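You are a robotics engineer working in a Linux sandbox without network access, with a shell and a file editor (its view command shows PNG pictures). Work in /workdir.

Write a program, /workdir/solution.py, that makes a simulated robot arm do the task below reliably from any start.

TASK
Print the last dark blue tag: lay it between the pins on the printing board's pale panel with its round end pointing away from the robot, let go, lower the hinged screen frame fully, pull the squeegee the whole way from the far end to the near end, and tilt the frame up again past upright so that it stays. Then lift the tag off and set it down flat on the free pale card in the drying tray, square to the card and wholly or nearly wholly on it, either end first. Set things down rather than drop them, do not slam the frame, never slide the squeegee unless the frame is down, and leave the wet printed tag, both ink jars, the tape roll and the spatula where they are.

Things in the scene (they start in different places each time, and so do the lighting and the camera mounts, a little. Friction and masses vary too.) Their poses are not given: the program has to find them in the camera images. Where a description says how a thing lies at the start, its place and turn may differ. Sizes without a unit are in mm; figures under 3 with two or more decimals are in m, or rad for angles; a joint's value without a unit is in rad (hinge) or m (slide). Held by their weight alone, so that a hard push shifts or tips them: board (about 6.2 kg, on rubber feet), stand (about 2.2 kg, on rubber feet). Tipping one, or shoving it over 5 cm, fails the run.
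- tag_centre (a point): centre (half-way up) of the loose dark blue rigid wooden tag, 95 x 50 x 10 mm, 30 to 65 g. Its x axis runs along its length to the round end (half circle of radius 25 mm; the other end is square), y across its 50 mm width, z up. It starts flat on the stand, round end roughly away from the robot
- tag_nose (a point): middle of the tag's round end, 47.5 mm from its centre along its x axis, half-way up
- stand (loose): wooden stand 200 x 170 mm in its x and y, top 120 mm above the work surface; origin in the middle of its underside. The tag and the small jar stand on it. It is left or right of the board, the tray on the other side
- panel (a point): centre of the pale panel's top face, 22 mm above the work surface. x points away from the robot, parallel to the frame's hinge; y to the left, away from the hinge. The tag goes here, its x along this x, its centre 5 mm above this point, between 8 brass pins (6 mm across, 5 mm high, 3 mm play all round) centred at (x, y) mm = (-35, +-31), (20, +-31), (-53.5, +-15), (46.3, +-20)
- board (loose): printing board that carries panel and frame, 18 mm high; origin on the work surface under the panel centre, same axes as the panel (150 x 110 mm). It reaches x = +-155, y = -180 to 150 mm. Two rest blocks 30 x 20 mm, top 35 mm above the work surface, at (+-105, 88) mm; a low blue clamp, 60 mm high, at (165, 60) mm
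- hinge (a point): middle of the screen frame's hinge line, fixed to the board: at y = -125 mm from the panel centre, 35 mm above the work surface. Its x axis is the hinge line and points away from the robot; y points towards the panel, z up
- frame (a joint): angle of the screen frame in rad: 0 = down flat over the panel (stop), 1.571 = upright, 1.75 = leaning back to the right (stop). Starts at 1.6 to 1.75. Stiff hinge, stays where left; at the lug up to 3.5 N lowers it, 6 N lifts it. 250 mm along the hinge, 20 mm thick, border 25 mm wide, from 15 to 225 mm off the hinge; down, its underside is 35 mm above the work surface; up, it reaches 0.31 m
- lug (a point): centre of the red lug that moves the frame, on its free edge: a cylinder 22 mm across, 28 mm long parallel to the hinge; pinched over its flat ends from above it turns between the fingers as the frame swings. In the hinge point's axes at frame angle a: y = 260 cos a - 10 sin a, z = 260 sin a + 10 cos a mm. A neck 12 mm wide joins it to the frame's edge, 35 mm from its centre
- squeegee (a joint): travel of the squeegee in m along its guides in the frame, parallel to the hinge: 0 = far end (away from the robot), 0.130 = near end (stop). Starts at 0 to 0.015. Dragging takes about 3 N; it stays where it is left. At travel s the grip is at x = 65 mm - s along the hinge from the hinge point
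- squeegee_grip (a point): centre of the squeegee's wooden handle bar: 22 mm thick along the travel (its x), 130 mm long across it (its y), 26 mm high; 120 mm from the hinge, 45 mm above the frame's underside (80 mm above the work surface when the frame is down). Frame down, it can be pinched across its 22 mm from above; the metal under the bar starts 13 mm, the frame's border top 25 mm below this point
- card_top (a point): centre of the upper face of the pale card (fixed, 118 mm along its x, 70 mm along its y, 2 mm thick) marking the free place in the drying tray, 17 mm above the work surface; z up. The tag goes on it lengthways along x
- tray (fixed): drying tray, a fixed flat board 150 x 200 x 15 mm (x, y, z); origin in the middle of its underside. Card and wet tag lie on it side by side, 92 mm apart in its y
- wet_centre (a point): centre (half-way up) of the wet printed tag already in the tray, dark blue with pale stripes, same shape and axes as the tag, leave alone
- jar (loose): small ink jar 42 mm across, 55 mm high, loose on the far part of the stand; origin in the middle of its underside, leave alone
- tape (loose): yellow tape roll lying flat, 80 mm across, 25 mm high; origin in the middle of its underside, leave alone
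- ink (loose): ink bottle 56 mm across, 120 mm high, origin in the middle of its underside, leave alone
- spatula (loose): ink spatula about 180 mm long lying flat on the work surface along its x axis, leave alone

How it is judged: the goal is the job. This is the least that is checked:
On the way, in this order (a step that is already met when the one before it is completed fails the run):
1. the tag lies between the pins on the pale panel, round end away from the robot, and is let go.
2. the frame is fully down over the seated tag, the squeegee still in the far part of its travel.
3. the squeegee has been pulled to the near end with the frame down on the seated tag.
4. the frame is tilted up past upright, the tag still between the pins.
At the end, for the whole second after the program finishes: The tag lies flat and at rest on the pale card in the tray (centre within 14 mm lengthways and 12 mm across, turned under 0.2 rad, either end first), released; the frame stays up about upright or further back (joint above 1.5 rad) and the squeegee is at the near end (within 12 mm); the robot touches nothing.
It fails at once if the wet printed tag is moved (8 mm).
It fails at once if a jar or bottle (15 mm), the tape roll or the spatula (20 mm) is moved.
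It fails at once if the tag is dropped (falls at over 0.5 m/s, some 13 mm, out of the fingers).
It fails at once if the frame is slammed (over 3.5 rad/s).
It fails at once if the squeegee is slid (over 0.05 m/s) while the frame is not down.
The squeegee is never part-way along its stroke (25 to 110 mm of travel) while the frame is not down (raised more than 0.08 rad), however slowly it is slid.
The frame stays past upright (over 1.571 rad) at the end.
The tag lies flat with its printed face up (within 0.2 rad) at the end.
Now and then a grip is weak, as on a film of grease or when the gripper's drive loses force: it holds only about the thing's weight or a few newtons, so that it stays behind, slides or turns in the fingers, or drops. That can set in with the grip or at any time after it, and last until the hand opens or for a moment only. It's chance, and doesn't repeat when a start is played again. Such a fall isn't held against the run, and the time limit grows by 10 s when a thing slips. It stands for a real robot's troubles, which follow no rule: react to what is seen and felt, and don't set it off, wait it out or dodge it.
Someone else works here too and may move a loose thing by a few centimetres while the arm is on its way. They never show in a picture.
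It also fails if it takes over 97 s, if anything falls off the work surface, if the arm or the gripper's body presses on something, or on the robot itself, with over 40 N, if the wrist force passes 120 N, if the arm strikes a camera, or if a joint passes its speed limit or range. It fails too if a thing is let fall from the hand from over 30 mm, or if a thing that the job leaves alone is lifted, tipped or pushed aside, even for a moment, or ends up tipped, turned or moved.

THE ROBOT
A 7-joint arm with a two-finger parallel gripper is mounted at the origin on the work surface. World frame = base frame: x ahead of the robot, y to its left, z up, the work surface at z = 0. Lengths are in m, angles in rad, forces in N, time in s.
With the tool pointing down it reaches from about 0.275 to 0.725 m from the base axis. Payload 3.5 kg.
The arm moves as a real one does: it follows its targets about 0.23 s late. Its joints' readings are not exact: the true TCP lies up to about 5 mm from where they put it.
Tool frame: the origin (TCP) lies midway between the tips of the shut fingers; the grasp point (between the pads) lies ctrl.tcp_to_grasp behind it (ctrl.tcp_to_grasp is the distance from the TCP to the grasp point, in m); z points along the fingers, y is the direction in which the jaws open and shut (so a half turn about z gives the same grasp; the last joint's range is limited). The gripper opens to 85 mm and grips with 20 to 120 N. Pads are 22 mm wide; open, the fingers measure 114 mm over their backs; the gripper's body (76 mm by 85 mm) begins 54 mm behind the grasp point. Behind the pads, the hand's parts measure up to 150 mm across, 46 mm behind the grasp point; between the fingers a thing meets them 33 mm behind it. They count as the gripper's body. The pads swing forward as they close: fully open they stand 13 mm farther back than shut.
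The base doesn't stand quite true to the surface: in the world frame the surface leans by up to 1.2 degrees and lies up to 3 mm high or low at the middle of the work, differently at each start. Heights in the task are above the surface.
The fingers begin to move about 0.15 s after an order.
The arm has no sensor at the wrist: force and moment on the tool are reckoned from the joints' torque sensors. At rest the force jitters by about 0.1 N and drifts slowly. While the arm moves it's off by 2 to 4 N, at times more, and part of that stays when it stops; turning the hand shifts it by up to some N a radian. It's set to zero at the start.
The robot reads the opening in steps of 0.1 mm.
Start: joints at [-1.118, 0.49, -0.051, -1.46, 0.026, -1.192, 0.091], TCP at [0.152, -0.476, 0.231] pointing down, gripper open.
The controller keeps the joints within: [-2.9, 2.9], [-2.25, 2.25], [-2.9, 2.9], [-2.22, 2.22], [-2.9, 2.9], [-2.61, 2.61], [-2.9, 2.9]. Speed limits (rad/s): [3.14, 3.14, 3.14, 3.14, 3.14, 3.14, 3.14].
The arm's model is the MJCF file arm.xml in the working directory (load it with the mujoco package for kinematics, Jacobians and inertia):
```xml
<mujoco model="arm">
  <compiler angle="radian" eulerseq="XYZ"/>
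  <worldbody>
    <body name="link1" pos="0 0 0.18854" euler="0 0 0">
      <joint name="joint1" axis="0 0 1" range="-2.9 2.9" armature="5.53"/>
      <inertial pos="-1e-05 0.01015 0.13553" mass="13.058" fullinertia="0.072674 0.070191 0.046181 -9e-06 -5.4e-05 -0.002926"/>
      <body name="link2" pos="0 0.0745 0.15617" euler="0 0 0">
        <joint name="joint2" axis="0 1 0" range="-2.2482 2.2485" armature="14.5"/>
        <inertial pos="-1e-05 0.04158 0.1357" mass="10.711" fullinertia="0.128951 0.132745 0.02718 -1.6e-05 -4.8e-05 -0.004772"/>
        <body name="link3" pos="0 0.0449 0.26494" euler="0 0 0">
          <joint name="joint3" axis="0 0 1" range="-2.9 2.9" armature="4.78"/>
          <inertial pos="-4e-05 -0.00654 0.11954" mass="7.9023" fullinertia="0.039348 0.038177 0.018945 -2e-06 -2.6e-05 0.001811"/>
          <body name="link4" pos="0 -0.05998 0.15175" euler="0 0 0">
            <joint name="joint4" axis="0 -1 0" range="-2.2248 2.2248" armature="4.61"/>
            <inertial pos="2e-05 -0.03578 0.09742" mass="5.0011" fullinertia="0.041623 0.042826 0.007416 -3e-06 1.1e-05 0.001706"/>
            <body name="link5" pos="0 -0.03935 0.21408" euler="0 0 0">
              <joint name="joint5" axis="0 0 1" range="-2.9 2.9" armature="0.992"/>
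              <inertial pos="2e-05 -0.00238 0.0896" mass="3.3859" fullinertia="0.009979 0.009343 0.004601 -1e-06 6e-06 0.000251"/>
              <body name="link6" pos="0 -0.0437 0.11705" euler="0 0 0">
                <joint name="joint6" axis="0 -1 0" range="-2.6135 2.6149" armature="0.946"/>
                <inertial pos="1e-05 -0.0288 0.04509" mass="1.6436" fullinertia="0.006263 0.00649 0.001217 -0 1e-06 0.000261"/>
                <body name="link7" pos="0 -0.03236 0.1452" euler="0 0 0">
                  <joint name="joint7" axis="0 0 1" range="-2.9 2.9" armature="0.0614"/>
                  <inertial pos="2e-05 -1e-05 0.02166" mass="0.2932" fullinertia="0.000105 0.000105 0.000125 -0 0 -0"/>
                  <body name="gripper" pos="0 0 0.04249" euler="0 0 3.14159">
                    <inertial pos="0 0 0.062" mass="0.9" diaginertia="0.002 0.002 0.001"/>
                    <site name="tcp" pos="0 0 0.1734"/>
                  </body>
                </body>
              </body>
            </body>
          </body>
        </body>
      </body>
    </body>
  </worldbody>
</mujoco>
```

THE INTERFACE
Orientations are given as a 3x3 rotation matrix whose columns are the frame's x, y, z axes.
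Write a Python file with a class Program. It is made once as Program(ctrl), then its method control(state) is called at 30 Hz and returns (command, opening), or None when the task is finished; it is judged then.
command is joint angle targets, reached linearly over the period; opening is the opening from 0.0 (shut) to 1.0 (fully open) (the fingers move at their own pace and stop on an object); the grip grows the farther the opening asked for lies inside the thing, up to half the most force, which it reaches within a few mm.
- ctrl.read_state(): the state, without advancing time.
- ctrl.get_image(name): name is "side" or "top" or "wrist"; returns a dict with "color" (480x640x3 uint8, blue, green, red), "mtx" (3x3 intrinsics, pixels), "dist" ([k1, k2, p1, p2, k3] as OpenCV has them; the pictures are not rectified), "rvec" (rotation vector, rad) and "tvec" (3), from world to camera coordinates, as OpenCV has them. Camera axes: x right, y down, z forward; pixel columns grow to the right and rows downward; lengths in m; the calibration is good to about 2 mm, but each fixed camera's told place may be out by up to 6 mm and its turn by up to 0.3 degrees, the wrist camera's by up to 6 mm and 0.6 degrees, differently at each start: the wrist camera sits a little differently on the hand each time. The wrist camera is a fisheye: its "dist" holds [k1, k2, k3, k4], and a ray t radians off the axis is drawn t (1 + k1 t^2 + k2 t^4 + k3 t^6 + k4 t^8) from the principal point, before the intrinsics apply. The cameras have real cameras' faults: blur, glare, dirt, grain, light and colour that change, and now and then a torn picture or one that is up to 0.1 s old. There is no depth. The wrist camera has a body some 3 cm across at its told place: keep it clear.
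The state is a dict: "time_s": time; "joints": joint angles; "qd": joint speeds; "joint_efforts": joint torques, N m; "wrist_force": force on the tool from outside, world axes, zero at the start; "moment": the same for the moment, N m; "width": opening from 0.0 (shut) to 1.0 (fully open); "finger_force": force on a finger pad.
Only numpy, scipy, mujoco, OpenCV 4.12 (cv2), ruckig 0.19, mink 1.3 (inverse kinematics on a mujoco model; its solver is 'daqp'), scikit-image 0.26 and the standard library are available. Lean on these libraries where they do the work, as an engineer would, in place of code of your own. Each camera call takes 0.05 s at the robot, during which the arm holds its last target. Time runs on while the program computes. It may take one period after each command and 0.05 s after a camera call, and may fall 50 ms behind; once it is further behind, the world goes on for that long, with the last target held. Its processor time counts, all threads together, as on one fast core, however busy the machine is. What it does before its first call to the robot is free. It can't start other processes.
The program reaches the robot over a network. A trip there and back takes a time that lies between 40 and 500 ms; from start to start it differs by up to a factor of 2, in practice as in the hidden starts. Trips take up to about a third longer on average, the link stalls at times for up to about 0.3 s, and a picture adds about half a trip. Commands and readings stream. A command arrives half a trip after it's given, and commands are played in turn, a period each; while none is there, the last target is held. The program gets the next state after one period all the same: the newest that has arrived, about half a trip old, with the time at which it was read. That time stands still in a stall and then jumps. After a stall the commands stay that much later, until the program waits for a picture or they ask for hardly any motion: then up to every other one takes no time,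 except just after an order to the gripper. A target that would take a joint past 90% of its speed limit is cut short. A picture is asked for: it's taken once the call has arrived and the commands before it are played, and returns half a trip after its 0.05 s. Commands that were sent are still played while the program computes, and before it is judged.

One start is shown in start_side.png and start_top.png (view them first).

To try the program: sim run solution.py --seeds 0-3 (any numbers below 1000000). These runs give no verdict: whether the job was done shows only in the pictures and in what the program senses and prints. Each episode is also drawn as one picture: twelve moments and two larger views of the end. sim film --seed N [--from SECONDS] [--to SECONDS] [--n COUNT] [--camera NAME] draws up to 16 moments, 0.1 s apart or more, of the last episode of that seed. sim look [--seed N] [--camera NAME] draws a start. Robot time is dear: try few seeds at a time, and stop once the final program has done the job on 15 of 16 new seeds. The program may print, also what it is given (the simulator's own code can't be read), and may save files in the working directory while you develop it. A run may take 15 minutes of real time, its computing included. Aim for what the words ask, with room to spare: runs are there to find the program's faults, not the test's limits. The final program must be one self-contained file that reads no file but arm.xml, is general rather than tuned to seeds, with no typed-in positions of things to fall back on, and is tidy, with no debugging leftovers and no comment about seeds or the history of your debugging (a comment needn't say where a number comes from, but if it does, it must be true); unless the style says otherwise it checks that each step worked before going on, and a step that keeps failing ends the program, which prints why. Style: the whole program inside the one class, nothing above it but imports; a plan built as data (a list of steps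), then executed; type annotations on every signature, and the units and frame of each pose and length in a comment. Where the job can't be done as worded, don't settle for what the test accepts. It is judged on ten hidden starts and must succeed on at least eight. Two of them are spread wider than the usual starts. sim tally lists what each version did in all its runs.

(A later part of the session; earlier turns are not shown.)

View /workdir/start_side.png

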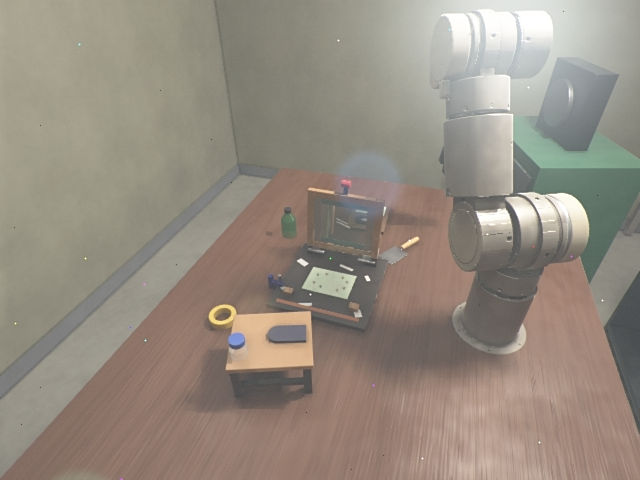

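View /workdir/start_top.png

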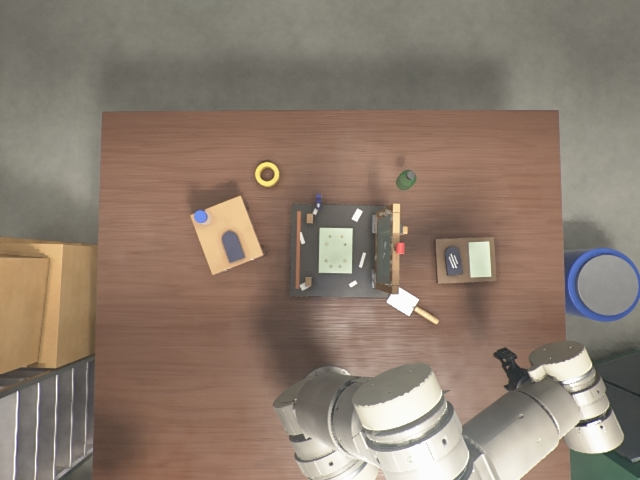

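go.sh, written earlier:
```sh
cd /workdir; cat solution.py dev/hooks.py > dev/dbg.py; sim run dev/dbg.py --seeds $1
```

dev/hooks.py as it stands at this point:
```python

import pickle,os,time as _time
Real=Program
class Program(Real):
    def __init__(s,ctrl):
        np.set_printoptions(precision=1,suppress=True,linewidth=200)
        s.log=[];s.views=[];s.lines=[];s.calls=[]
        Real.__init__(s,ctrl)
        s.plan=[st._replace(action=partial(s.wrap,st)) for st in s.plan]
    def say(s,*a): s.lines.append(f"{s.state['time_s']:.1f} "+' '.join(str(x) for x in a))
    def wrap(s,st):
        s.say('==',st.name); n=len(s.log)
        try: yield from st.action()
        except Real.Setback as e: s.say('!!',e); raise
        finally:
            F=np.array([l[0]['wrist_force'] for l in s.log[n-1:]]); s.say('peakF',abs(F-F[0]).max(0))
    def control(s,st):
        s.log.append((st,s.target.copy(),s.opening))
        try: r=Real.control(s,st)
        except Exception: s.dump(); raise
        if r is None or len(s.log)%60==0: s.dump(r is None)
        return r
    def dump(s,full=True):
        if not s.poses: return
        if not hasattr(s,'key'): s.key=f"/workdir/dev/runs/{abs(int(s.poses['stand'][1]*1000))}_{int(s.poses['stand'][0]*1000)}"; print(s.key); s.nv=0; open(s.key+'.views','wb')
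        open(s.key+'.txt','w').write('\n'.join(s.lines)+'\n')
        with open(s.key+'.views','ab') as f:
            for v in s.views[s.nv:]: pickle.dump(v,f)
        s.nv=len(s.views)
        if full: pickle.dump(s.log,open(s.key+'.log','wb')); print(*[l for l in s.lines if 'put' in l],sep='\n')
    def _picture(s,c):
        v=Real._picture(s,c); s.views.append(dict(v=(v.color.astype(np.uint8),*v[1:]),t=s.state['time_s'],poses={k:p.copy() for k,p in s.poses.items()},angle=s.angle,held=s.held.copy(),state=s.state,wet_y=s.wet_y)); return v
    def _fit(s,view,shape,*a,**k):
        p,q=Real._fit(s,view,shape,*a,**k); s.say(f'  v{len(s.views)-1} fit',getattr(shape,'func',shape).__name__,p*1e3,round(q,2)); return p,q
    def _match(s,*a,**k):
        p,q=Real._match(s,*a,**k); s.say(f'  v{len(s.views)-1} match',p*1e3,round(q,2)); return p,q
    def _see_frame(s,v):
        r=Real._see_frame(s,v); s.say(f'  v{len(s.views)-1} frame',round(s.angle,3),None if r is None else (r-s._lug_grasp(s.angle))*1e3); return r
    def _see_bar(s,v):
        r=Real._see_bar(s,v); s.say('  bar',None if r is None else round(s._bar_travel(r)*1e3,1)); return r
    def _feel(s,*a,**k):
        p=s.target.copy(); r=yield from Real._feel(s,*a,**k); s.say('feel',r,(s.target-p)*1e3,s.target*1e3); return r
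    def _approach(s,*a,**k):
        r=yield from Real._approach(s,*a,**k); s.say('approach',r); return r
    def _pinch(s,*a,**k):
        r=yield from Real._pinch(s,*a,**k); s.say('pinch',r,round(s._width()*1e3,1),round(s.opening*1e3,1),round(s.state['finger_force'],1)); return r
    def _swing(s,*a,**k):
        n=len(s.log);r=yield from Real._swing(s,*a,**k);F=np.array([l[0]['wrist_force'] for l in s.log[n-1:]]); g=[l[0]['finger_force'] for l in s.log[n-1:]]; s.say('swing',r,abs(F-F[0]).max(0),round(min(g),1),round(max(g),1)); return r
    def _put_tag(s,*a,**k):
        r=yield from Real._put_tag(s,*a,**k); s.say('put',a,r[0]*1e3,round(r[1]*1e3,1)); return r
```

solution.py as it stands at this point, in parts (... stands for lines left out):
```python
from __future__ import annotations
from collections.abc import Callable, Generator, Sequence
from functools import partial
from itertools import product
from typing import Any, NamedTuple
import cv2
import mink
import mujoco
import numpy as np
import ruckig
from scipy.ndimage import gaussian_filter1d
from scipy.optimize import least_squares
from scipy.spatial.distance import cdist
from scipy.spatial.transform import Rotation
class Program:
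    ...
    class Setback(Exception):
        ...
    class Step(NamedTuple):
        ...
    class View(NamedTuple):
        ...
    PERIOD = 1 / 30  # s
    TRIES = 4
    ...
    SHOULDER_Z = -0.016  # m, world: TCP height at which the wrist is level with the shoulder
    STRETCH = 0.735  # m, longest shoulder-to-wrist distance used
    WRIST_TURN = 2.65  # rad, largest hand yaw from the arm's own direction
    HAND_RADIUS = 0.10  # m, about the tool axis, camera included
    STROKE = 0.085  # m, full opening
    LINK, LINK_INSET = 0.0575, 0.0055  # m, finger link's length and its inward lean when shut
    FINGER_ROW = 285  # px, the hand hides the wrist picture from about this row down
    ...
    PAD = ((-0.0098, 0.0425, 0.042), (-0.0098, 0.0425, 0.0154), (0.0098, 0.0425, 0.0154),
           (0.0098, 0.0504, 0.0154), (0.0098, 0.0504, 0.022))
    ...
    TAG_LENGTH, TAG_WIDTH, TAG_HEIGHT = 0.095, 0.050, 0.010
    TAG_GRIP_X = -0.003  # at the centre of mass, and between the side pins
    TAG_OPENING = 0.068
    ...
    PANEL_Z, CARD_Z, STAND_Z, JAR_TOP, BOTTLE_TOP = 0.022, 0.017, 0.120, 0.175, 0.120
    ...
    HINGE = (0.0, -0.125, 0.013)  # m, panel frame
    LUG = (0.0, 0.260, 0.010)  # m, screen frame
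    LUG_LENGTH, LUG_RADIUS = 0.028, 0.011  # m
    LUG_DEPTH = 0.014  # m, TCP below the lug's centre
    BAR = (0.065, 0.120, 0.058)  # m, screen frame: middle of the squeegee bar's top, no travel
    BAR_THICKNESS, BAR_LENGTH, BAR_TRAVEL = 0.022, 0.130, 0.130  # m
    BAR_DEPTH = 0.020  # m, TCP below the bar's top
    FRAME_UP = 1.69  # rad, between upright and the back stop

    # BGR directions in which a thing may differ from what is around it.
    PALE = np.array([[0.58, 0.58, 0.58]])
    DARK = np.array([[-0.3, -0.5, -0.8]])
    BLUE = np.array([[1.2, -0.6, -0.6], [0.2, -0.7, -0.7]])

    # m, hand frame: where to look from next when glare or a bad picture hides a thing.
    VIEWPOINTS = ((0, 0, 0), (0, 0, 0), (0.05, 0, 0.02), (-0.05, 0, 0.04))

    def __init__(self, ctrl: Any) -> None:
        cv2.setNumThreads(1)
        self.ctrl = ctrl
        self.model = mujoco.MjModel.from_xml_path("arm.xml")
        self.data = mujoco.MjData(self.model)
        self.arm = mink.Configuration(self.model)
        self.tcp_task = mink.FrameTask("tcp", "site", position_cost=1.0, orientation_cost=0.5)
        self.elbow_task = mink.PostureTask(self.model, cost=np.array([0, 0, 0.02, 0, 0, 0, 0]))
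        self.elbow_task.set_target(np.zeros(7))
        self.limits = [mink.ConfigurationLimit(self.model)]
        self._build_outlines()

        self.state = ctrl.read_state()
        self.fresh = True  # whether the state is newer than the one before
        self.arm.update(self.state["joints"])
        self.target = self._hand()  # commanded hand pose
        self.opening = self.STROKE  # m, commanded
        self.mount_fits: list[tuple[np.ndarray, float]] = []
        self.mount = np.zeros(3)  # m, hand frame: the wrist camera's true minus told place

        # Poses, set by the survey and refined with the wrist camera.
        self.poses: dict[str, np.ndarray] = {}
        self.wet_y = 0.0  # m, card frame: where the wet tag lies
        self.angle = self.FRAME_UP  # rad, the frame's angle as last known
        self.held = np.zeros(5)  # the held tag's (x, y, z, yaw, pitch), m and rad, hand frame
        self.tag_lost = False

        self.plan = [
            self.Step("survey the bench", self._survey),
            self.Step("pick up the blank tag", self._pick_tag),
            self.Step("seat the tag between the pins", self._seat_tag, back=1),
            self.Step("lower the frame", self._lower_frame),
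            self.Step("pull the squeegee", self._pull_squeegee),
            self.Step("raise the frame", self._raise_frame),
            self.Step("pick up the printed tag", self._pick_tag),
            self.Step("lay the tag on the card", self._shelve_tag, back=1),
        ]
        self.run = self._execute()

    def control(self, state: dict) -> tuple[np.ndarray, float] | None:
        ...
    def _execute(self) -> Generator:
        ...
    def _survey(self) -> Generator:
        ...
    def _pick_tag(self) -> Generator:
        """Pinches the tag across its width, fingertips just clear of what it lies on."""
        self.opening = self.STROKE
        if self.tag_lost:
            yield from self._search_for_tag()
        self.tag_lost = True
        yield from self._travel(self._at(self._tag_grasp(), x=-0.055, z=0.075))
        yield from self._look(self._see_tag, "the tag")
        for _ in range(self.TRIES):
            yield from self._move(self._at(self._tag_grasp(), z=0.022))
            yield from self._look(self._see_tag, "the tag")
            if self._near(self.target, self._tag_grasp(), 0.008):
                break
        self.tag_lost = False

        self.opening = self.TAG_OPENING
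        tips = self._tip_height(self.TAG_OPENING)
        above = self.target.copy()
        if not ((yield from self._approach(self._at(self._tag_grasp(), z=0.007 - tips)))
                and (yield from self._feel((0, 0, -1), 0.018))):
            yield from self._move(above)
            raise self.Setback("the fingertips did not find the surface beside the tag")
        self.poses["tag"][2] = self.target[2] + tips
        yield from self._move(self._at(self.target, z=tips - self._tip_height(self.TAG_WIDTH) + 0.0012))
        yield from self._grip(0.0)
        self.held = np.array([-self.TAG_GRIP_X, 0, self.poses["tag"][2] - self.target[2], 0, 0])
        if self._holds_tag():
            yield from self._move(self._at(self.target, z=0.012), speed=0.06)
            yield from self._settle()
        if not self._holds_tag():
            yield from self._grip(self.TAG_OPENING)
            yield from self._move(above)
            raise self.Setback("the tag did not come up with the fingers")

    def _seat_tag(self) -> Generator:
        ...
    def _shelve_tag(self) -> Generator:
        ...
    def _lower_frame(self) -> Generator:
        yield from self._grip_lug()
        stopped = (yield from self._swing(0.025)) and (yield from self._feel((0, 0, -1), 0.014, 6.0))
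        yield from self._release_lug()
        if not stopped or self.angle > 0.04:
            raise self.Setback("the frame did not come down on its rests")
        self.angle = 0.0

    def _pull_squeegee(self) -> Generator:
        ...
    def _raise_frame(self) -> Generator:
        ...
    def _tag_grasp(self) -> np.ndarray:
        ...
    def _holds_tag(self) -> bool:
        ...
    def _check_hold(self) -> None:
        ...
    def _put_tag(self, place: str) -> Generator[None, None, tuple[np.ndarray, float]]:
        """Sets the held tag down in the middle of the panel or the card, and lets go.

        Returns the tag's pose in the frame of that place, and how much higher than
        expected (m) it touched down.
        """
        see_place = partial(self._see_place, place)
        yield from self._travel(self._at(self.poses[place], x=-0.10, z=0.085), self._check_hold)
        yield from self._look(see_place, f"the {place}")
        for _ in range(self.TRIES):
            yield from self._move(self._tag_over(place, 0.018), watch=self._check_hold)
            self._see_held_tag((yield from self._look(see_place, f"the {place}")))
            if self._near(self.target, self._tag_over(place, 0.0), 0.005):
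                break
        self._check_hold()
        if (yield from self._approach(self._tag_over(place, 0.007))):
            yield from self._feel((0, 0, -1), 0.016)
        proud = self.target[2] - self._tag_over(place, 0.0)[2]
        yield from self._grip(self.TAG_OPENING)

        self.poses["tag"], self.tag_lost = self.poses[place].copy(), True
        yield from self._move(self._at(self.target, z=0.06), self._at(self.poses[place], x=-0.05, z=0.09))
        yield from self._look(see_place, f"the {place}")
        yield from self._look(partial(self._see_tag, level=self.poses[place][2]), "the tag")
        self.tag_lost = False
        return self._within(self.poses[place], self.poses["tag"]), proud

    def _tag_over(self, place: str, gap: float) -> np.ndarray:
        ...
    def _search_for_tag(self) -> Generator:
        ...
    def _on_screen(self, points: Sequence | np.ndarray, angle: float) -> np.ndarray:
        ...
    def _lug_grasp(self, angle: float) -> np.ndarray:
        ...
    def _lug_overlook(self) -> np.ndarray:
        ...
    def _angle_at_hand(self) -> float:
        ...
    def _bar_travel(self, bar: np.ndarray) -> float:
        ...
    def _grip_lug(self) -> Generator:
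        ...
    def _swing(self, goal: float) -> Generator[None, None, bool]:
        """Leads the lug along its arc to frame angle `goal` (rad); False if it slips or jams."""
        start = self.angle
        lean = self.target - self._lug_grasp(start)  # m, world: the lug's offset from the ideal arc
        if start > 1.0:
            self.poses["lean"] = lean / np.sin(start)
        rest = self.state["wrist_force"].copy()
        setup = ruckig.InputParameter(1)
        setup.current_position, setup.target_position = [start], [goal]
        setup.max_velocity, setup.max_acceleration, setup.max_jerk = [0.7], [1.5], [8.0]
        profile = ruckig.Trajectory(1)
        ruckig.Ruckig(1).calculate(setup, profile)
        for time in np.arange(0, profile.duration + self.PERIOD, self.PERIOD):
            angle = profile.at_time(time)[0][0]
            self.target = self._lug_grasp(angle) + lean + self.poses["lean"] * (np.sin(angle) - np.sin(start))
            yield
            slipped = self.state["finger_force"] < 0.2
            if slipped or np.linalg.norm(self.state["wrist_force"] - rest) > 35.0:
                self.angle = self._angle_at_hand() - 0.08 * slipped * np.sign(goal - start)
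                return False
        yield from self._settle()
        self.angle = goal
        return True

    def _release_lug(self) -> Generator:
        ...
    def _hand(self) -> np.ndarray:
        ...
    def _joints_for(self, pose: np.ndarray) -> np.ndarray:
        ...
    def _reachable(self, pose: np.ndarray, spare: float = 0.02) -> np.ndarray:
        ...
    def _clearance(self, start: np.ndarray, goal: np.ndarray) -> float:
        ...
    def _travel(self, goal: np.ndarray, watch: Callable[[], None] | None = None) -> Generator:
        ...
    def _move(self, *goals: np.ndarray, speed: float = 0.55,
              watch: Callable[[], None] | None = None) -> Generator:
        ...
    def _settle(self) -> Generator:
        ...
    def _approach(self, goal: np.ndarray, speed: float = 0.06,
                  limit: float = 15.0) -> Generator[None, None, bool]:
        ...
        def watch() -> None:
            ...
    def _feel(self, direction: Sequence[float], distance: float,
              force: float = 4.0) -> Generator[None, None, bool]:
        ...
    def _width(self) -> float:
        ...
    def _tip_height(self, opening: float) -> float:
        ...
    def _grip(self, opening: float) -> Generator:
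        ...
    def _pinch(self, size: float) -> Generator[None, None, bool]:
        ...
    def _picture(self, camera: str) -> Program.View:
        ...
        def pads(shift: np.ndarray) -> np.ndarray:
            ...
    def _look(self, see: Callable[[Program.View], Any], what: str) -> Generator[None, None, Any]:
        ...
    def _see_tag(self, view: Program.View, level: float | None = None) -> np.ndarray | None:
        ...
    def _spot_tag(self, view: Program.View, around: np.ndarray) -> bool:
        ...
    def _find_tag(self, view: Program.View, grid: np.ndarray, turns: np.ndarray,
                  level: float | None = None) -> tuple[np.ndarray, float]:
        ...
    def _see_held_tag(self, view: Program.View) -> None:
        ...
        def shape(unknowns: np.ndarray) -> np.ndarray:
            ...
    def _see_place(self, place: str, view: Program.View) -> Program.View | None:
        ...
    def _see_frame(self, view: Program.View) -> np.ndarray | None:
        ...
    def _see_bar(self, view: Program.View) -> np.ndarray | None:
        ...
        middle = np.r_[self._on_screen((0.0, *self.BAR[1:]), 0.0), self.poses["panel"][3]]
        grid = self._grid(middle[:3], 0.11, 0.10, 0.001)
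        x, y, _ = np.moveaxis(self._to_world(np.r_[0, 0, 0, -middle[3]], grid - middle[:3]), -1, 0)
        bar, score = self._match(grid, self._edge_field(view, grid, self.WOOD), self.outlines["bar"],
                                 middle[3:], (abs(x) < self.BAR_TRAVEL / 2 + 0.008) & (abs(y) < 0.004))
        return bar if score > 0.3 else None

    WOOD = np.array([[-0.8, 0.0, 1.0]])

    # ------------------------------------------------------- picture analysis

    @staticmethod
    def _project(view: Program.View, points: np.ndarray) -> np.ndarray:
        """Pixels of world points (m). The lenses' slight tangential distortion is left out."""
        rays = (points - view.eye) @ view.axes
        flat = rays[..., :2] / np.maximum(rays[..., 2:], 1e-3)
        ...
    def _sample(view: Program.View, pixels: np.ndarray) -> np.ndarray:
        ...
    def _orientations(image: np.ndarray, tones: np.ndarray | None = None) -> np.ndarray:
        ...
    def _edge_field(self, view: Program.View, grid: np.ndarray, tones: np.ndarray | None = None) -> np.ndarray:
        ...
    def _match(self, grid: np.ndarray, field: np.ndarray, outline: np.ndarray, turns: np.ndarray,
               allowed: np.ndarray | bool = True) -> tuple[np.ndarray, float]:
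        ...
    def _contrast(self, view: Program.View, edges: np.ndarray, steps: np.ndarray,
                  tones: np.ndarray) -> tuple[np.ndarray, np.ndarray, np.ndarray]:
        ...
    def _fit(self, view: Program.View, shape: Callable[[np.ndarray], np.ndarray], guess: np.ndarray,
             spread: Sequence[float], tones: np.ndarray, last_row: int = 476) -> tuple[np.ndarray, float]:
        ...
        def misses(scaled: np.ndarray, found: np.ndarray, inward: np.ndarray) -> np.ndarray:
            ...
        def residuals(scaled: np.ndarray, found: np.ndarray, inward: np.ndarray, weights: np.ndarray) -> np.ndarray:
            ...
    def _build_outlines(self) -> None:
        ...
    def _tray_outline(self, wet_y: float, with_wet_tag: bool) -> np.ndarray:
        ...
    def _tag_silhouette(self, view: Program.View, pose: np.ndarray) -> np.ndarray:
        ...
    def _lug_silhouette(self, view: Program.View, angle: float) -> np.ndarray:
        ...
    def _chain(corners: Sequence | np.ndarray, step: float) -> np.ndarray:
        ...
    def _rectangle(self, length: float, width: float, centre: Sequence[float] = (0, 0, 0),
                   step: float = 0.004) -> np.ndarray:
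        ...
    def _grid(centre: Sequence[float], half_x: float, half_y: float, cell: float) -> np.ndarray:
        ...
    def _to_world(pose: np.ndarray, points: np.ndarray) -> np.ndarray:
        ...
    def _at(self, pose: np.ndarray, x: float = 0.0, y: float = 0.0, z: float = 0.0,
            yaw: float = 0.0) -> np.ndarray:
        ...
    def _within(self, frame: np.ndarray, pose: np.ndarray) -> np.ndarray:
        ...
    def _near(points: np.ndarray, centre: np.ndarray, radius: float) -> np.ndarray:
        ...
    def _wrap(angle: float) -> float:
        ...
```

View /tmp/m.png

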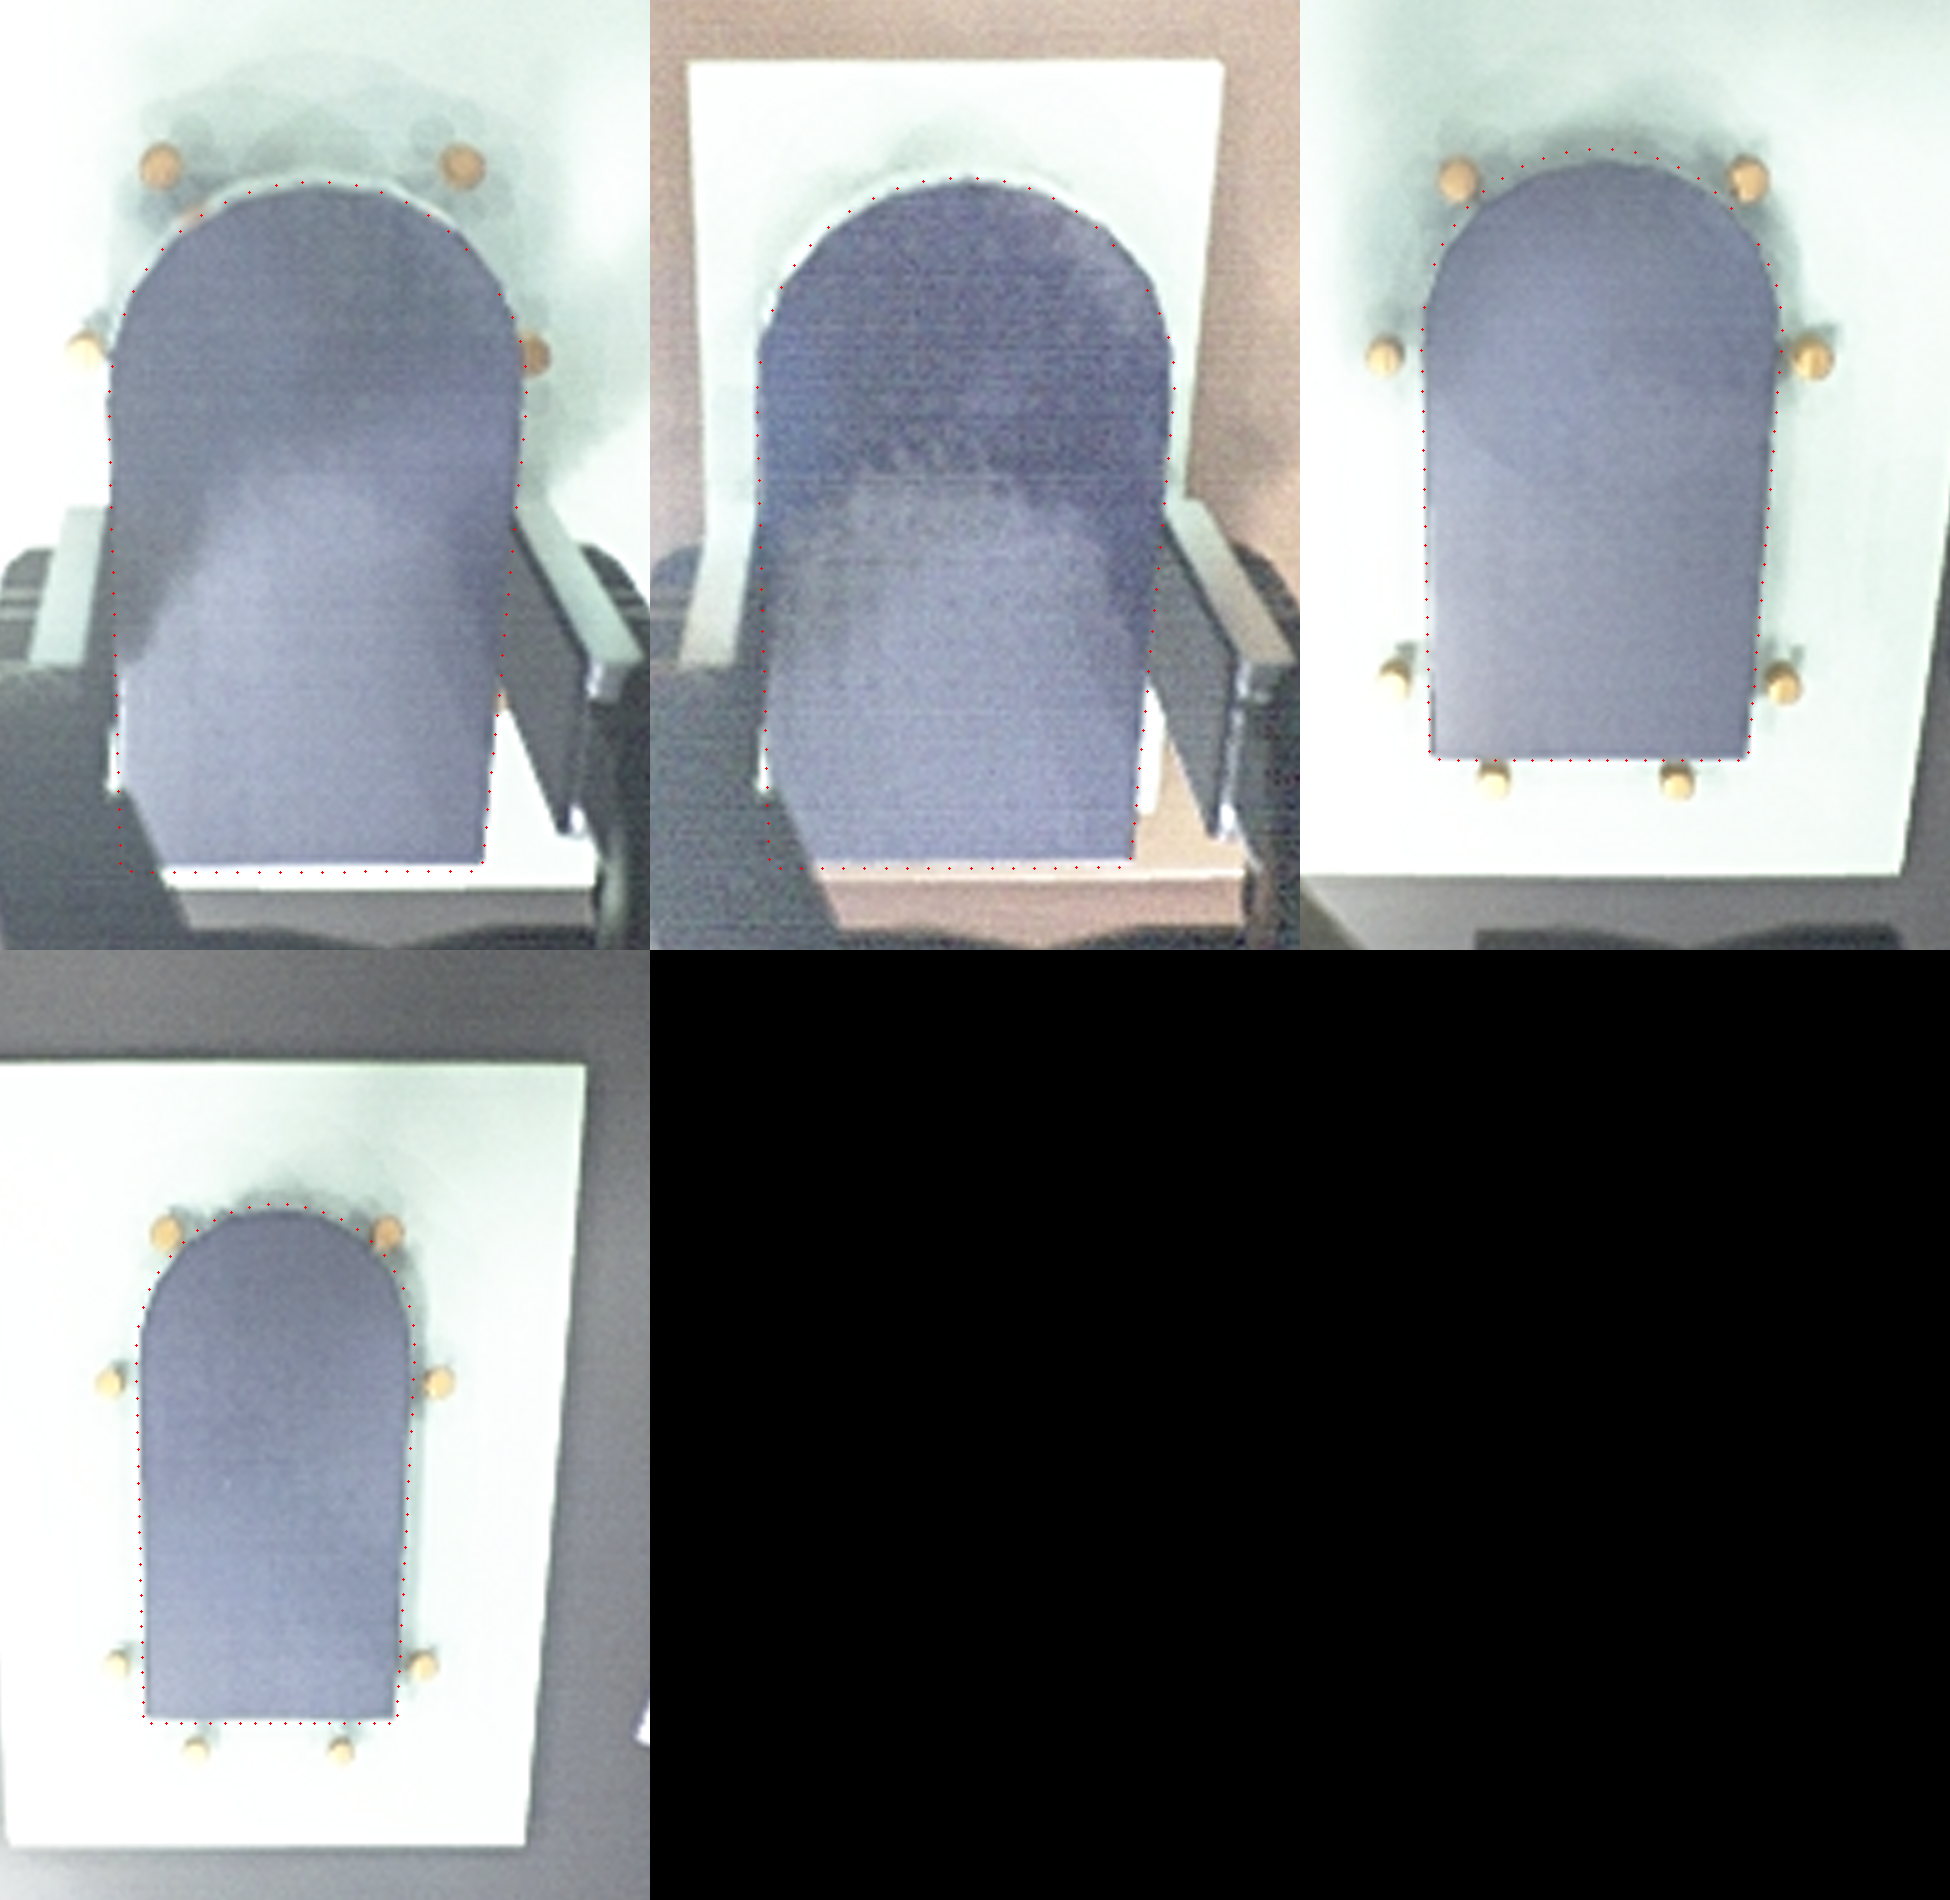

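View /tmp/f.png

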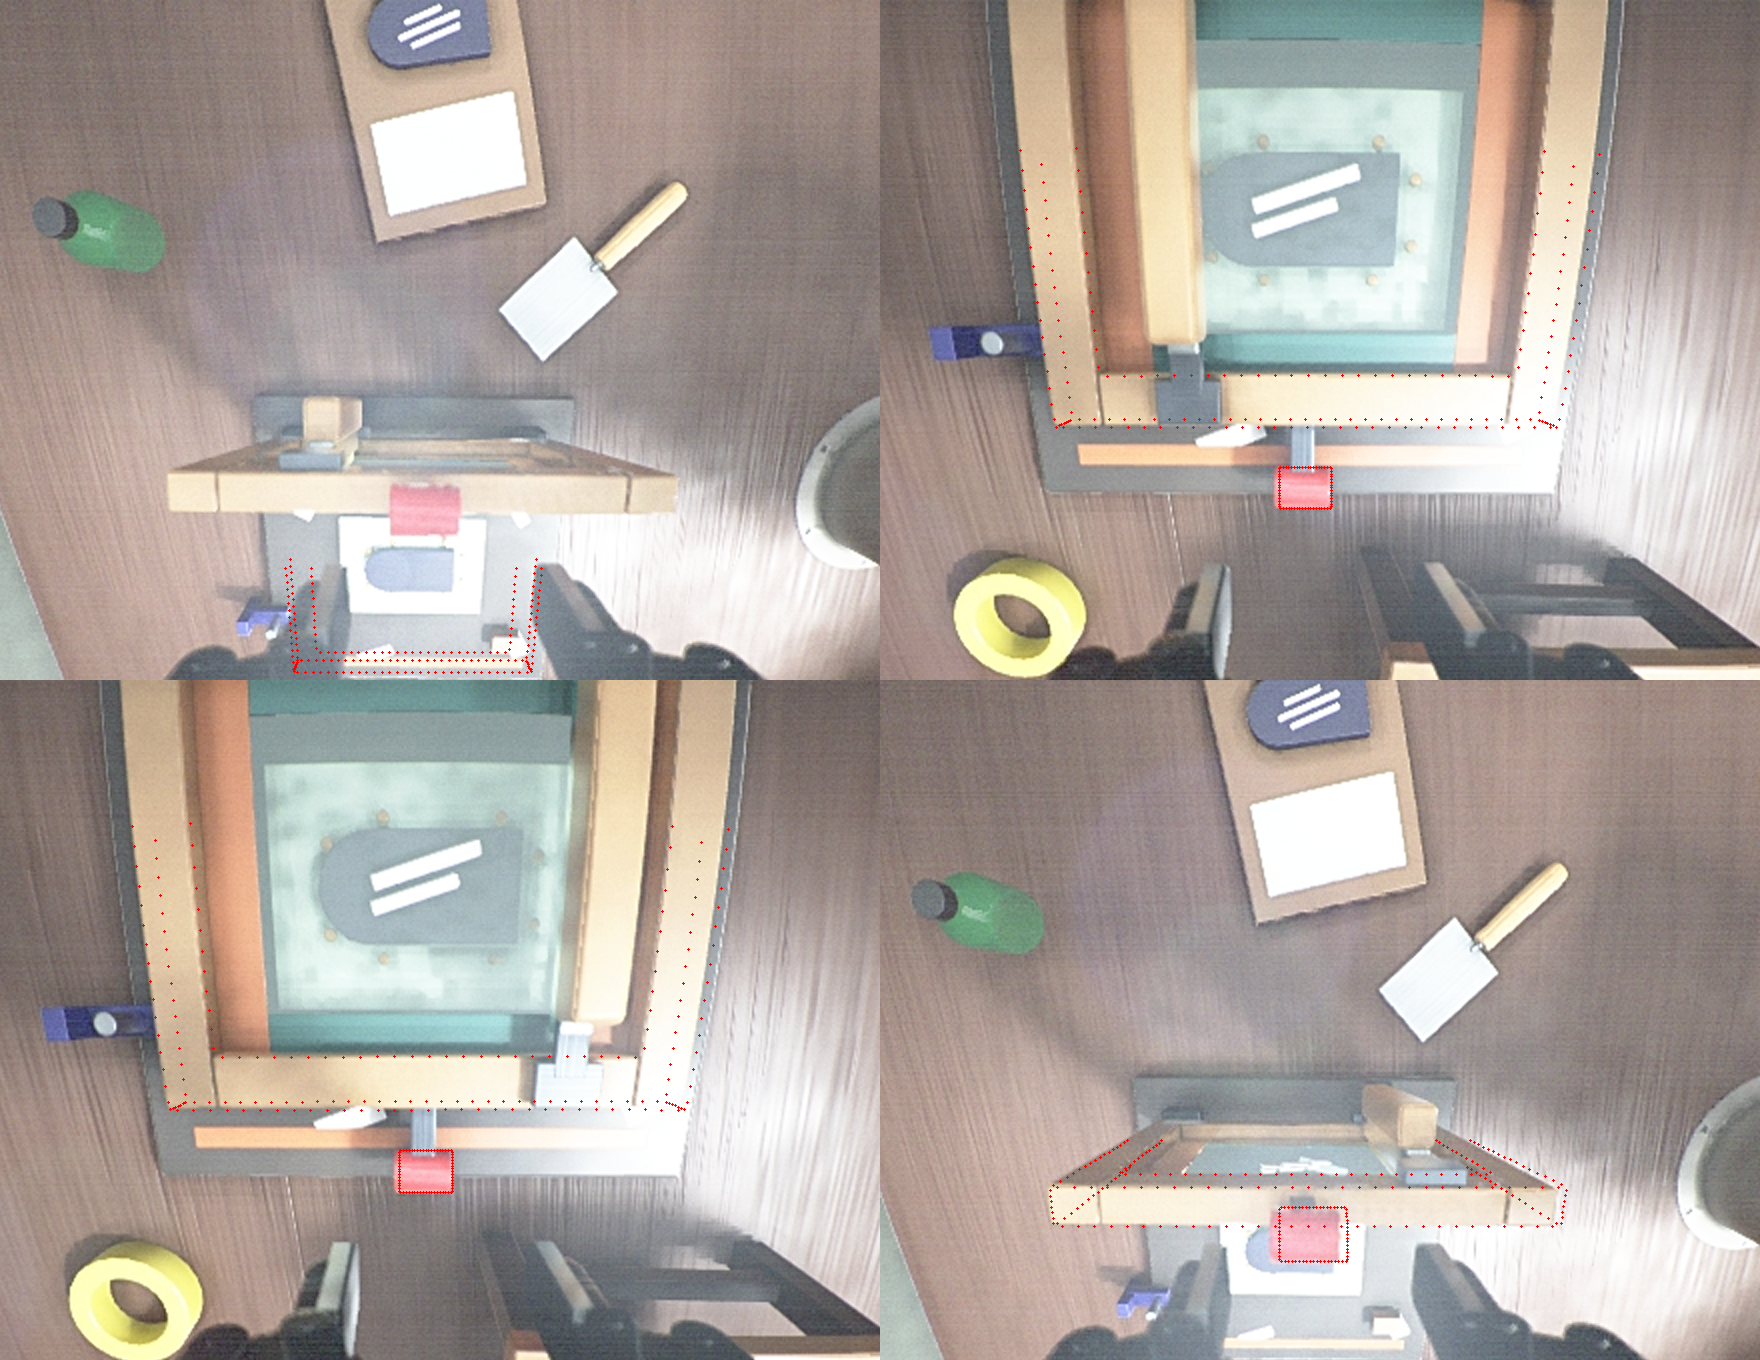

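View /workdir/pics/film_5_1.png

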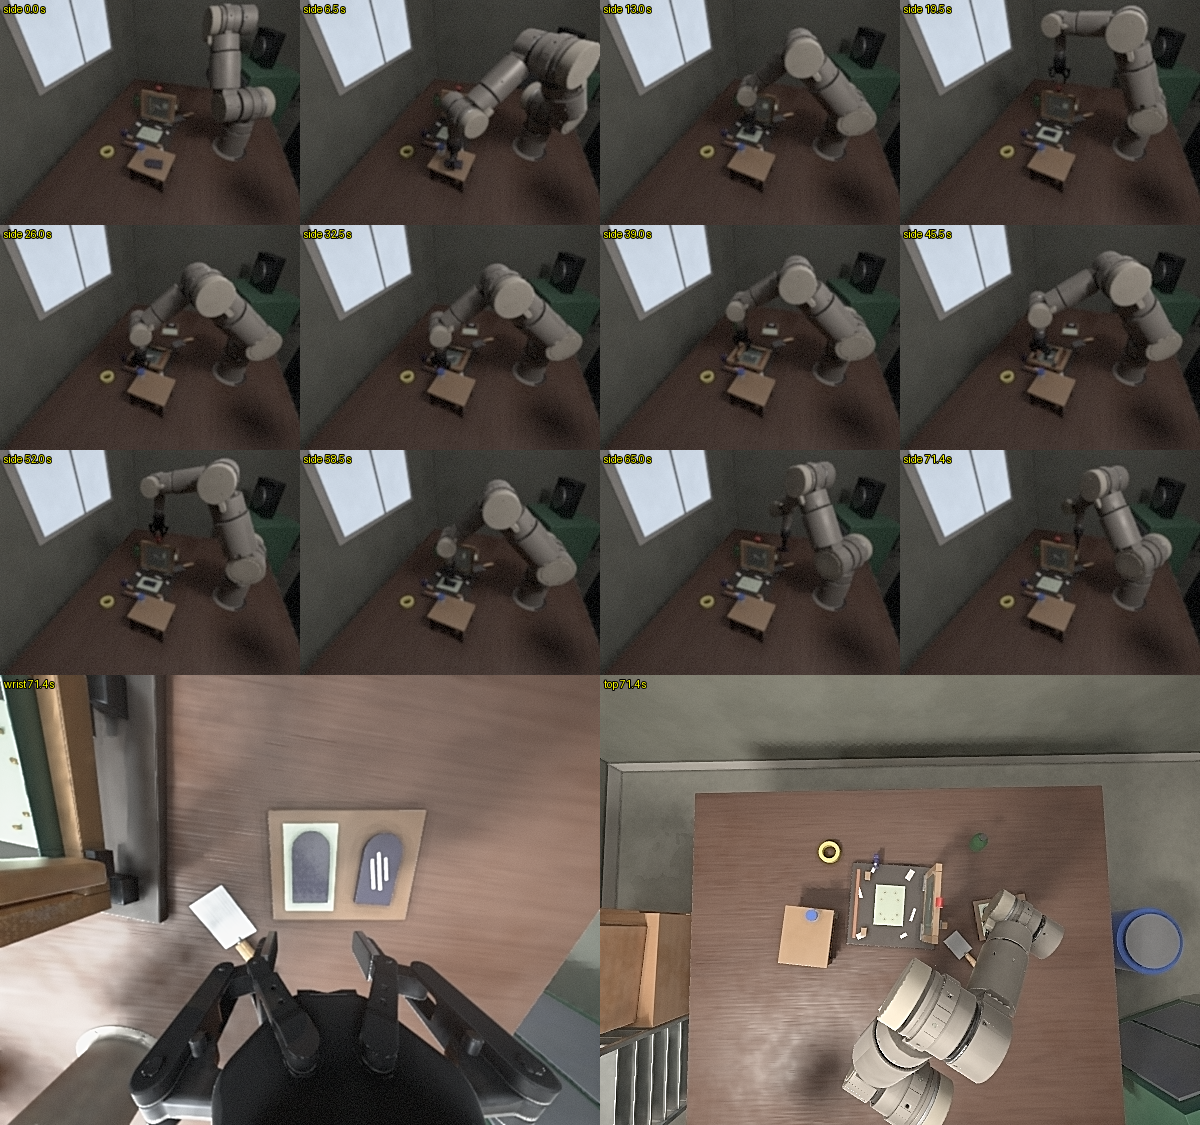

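```bash
cd /workdir; cat > dev/ed.py <<'E'
def edit(*pairs,f='/workdir/solution.py'):
    s=open(f).read()
    for a,b in zip(pairs[::2],pairs[1::2]):
        assert s.count(a)==1,(s.count(a),a); s=s.replace(a,b)
    open(f,'w').write(s)
E
cd dev; python - <<'E'
from ed import edit
edit('''            yield from self._move(self._tag_over(place, 0.018), watch=self._check_hold)
''','''            # Coming straight down takes up the joints' play before the last picture.
            yield from self._move(self._tag_over(place, 0.04), watch=self._check_hold)
            yield from self._move(self._tag_over(place, 0.016), watch=self._check_hold)
''',
'''        stopped = (yield from self._swing(0.025)) and (yield from self._feel((0, 0, -1), 0.014, 6.0))
''','''        stopped = ((yield from self._swing(min(self.angle, 0.015)))
                   and (yield from self._feel((0, 0, -1), 0.018, 7.0)))
''',
'FRAME_UP = 1.69','FRAME_UP = 1.71',
'''
    WOOD = np.array([[-0.8, 0.0, 1.0]])
''','',
'''[0.2, -0.7, -0.7]])
''','''[0.2, -0.7, -0.7]])
    WOOD = np.array([[-0.8, 0.0, 1.0]])
''',
'''            self.poses["lean"] = lean / np.sin(start)''','''            self.lean = offset / np.sin(start)''',
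'''        lean = self.target - self._lug''','''        offset = self.target - self._lug''',
'''+ lean + self.poses["lean"] *''','''+ offset + self.lean *''',
'''        self.held = np.zeros(5)''','''        self.lean = np.zeros(4)  # m, world: how far the board's lean shifts the upright lug
        self.held = np.zeros(5)''',
'''        proud = self.target[2] - self._tag_over(place, 0.0)[2]
''','''        proud = self.target[2] - self._tag_over(place, 0.0)[2]
        level = self.poses[place][2] + np.clip(proud, -0.003, 0.001)  # m, world
''',
'''        self.tag_lost = False
        return self._within''','''        self.tag_lost = False
        self.poses[place][2] = self.poses["tag"][2] = level
        return self._within''')
edit('''    def _put_tag(s,*a,**k):
        r=yield from Real._put_tag(s,*a,**k);''','''    def _grip(s,o):
        diag=getattr(s,'pl',None) and os.path.exists('/workdir/dev/diag')
        def d():
            v=s._picture('wrist');p=s.poses[s.pl].copy();h=s.held.copy();s._see_place(s.pl,v);s._see_held_tag(v);s.say('put-diag',s._within(s.poses[s.pl],s._at(s._hand(),*s.held[:3]))*1e3,(s.poses[s.pl]-p)*1e3,(s.held-h)*1e3);s.poses[s.pl]=p;s.held=h
        if diag:
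            for _ in range(12): yield
            d()
        yield from Real._grip(s,o)
        if diag: d()
        s.pl=None
    def _put_tag(s,*a,**k):
        s.pl=a[0];r=yield from Real._put_tag(s,*a,**k);''',f='hooks.py')
E
cd ..; touch dev/diag; rm dev/runs/*; sh dev/go.sh 0-3
```

```text
seed 0: ran (67.38 s, 2.58 s of it while the program computed)
  peaks (forces smoothed over 0.04 s; joint_speed as a share of its limit): {'wrist_N': 26.08, 'joint_speed': 0.62}
  printed:
    /workdir/dev/runs/435_531
    18.4 s: could not seat the tag between the pins: the tag rests on the pins. Trying again.
    34.5 s: could not seat the tag between the pins: the tag rests on the pins. Trying again.
    50.1 s: could not seat the tag between the pins: the tag rests on the pins. Trying again.
    Stopping: could not seat the tag between the pins in 4 tries: the tag rests on the pins.
    16.1 put-diag [ 1.1 -0.1 -3.1  0.4] [-0.  -0.  -0.5 -0.1] [1.1 0.1 0.  0.  0. ]
    16.8 put-diag [ 0.8 -0.5 -3.7  0.9] [ 0.   0.  -0.5 -1.1] [ 1.  -0.3  0.   0.   0. ]
    18.4 put ('panel',) [ 3.8  0.1  0.  -0.2] -3.4
    32.3 put-diag [ 0.7 -1.1 -3.6 -1.1] [-0.1 -0.  -0.3  0.2] [-0.8 -0.5  0.   0.   0. ]
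    32.9 put-diag [ 0.2 -1.6 -4.5 -0.2] [-0.2 -0.  -0.2 -0.6] [ 0.7 -1.3  0.   0.   0. ]
    34.5 put ('panel',) [ 5.2 -0.2  0.  -6.2] -3.7
    47.8 put-diag [ 0.2 -0.1 -3.1  1.8] [ 0.   0.  -0.5 -0.9] [ 0.1 -0.1  0.   0.   0. ]
    48.4 put-diag [ 0.  -0.2 -3.8 -1.2] [ 0.  -0.1 -0.4  1.2] [ 0.1 -0.2  0.   0.   0. ]
    50.1 put ('panel',) [ 5.1  0.8  0.  -0.2] -3.5
    63.4 put-diag [ 0.2 -0.  -2.9 -0.6] [-0.  -0.1 -0.5  1.2] [  0.1  -0.2   0.3   0.  -81.8]
    64.1 put-diag [ 0.  -0.1 -4.  -1.1] [ 0.  -0.  -0.4  0.9] [ 0.4 -0.3  0.   0.   0. ]
    65.9 put ('panel',) [ 5.2  0.9  0.  -4.2] -3.5
seed 1: ran (66.73 s, 2.33 s of it while the program computed)
  peaks (forces smoothed over 0.04 s; joint_speed as a share of its limit): {'wrist_N': 26.02, 'joint_speed': 0.67}
  printed:
    /workdir/dev/runs/339_411
    The tag is printed and lies on the card.
    15.9 put-diag [ 0.  -0.2 -1.9 -1.1] [ 0.1  0.1 -0.2 -0.2] [ 0.  -0.1  0.   0.   0. ]
    16.5 put-diag [ 0.   0.1 -2.7 -0.2] [ 0.1  0.1 -0.  -0.4] [0.5 0.1 0.  0.  0. ]
    18.2 put ('panel',) [3.4 0.4 0.  1.9] -1.9
    63.0 put-diag [-0.   0.   0.5  0.1] [ 0.2  0.  -0.  -0.6] [0.2 0.1 0.  0.  0. ]
    63.6 put-diag [ 0.2 -0.3 -0.2 -0.5] [ 0.3 -0.   0.1  0.3] [ 0.5 -0.4  0.   0.   0. ]
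    65.2 put ('card',) [ 2.8 -0.1  0.   6.2] 0.7
seed 2: ran (64.11 s, 2.33 s of it while the program computed)
  peaks (forces smoothed over 0.04 s; joint_speed as a share of its limit): {'wrist_N': 26.27, 'joint_speed': 0.61}; upsets: ['board was moved 19 mm at 10.4 s']
  printed:
    /workdir/dev/runs/282_480
    The tag is printed and lies on the card.
    15.5 put-diag [ 0.6 -0.5 -1.7 -1.1] [ 0.   0.2 -0.1  0.3] [ 0.2 -0.1  0.   0.   0. ]
    16.0 put-diag [ 0.6 -0.5 -2.  -1.7] [ 0.   0.2 -0.2  1. ] [ 0.6 -0.2  0.   0.   0. ]
    17.6 put ('panel',) [ 1.6 -0.3  0.  -3.8] -1.7
    60.6 put-diag [-0.7 -0.2  0.4  1.7] [ 0.6  0.4  0.8 -1.1] [-0.2  0.2  0.   0.   0. ]
    61.1 put-diag [-0.5 -0.4 -0.4 -1.1] [0.3 0.3 0.6 1.1] [ 0.1 -0.2  0.   0.   0. ]
    62.6 put ('card',) [ 2.1 -0.1  0.  -4.7] 1.2
seed 3: ran (77.76 s, 3.33 s of it while the program computed)
  peaks (forces smoothed over 0.04 s; joint_speed as a share of its limit): {'wrist_N': 32.17, 'joint_speed': 0.48}; upsets: ['board was moved 25 mm at 9.9 s']
  printed:
    /workdir/dev/runs/406_387
    35.6 s: could not pull the squeegee: the squeegee stopped short of the near end. Trying again.
    42.2 s: could not pull the squeegee: the squeegee stopped short of the near end. Trying again.
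    The tag is printed and lies on the card.
    15.6 put-diag [ 0.1 -0.2 -2.7 -0.2] [ 0.1  0.1 -0.1  0.5] [ 0.1 -0.3  0.   0.   0. ]
    16.1 put-diag [ 0.3 -0.3 -3.2  0.7] [ 0.   0.1 -0.  -0.2] [ 0.2 -0.1  0.   0.   0. ]
    17.7 put ('panel',) [1.  0.1 0.  9. ] -2.7
    72.9 put-diag [ 0.5  0.3 -2.3  1.8] [-0.2 -0.2  0.4 -1. ] [ 0.2 -0.   0.   0.   0. ]
    73.8 put-diag [ 0.6  0.5 -2.8  2.1] [-0.2 -0.2  0.4 -1.9] [0.3 0.3 0.  0.  0. ]
    76.2 put ('card',) [1.8 0.4 0.  8.6] -1.7
seed 0 drawn, picture: /workdir/pics/film_9_0.png
seed 1 drawn, picture: /workdir/pics/film_9_1.png
seed 2 drawn, picture: /workdir/pics/film_9_2.png
seed 3 drawn, picture: /workdir/pics/film_9_3.png
4 run
```

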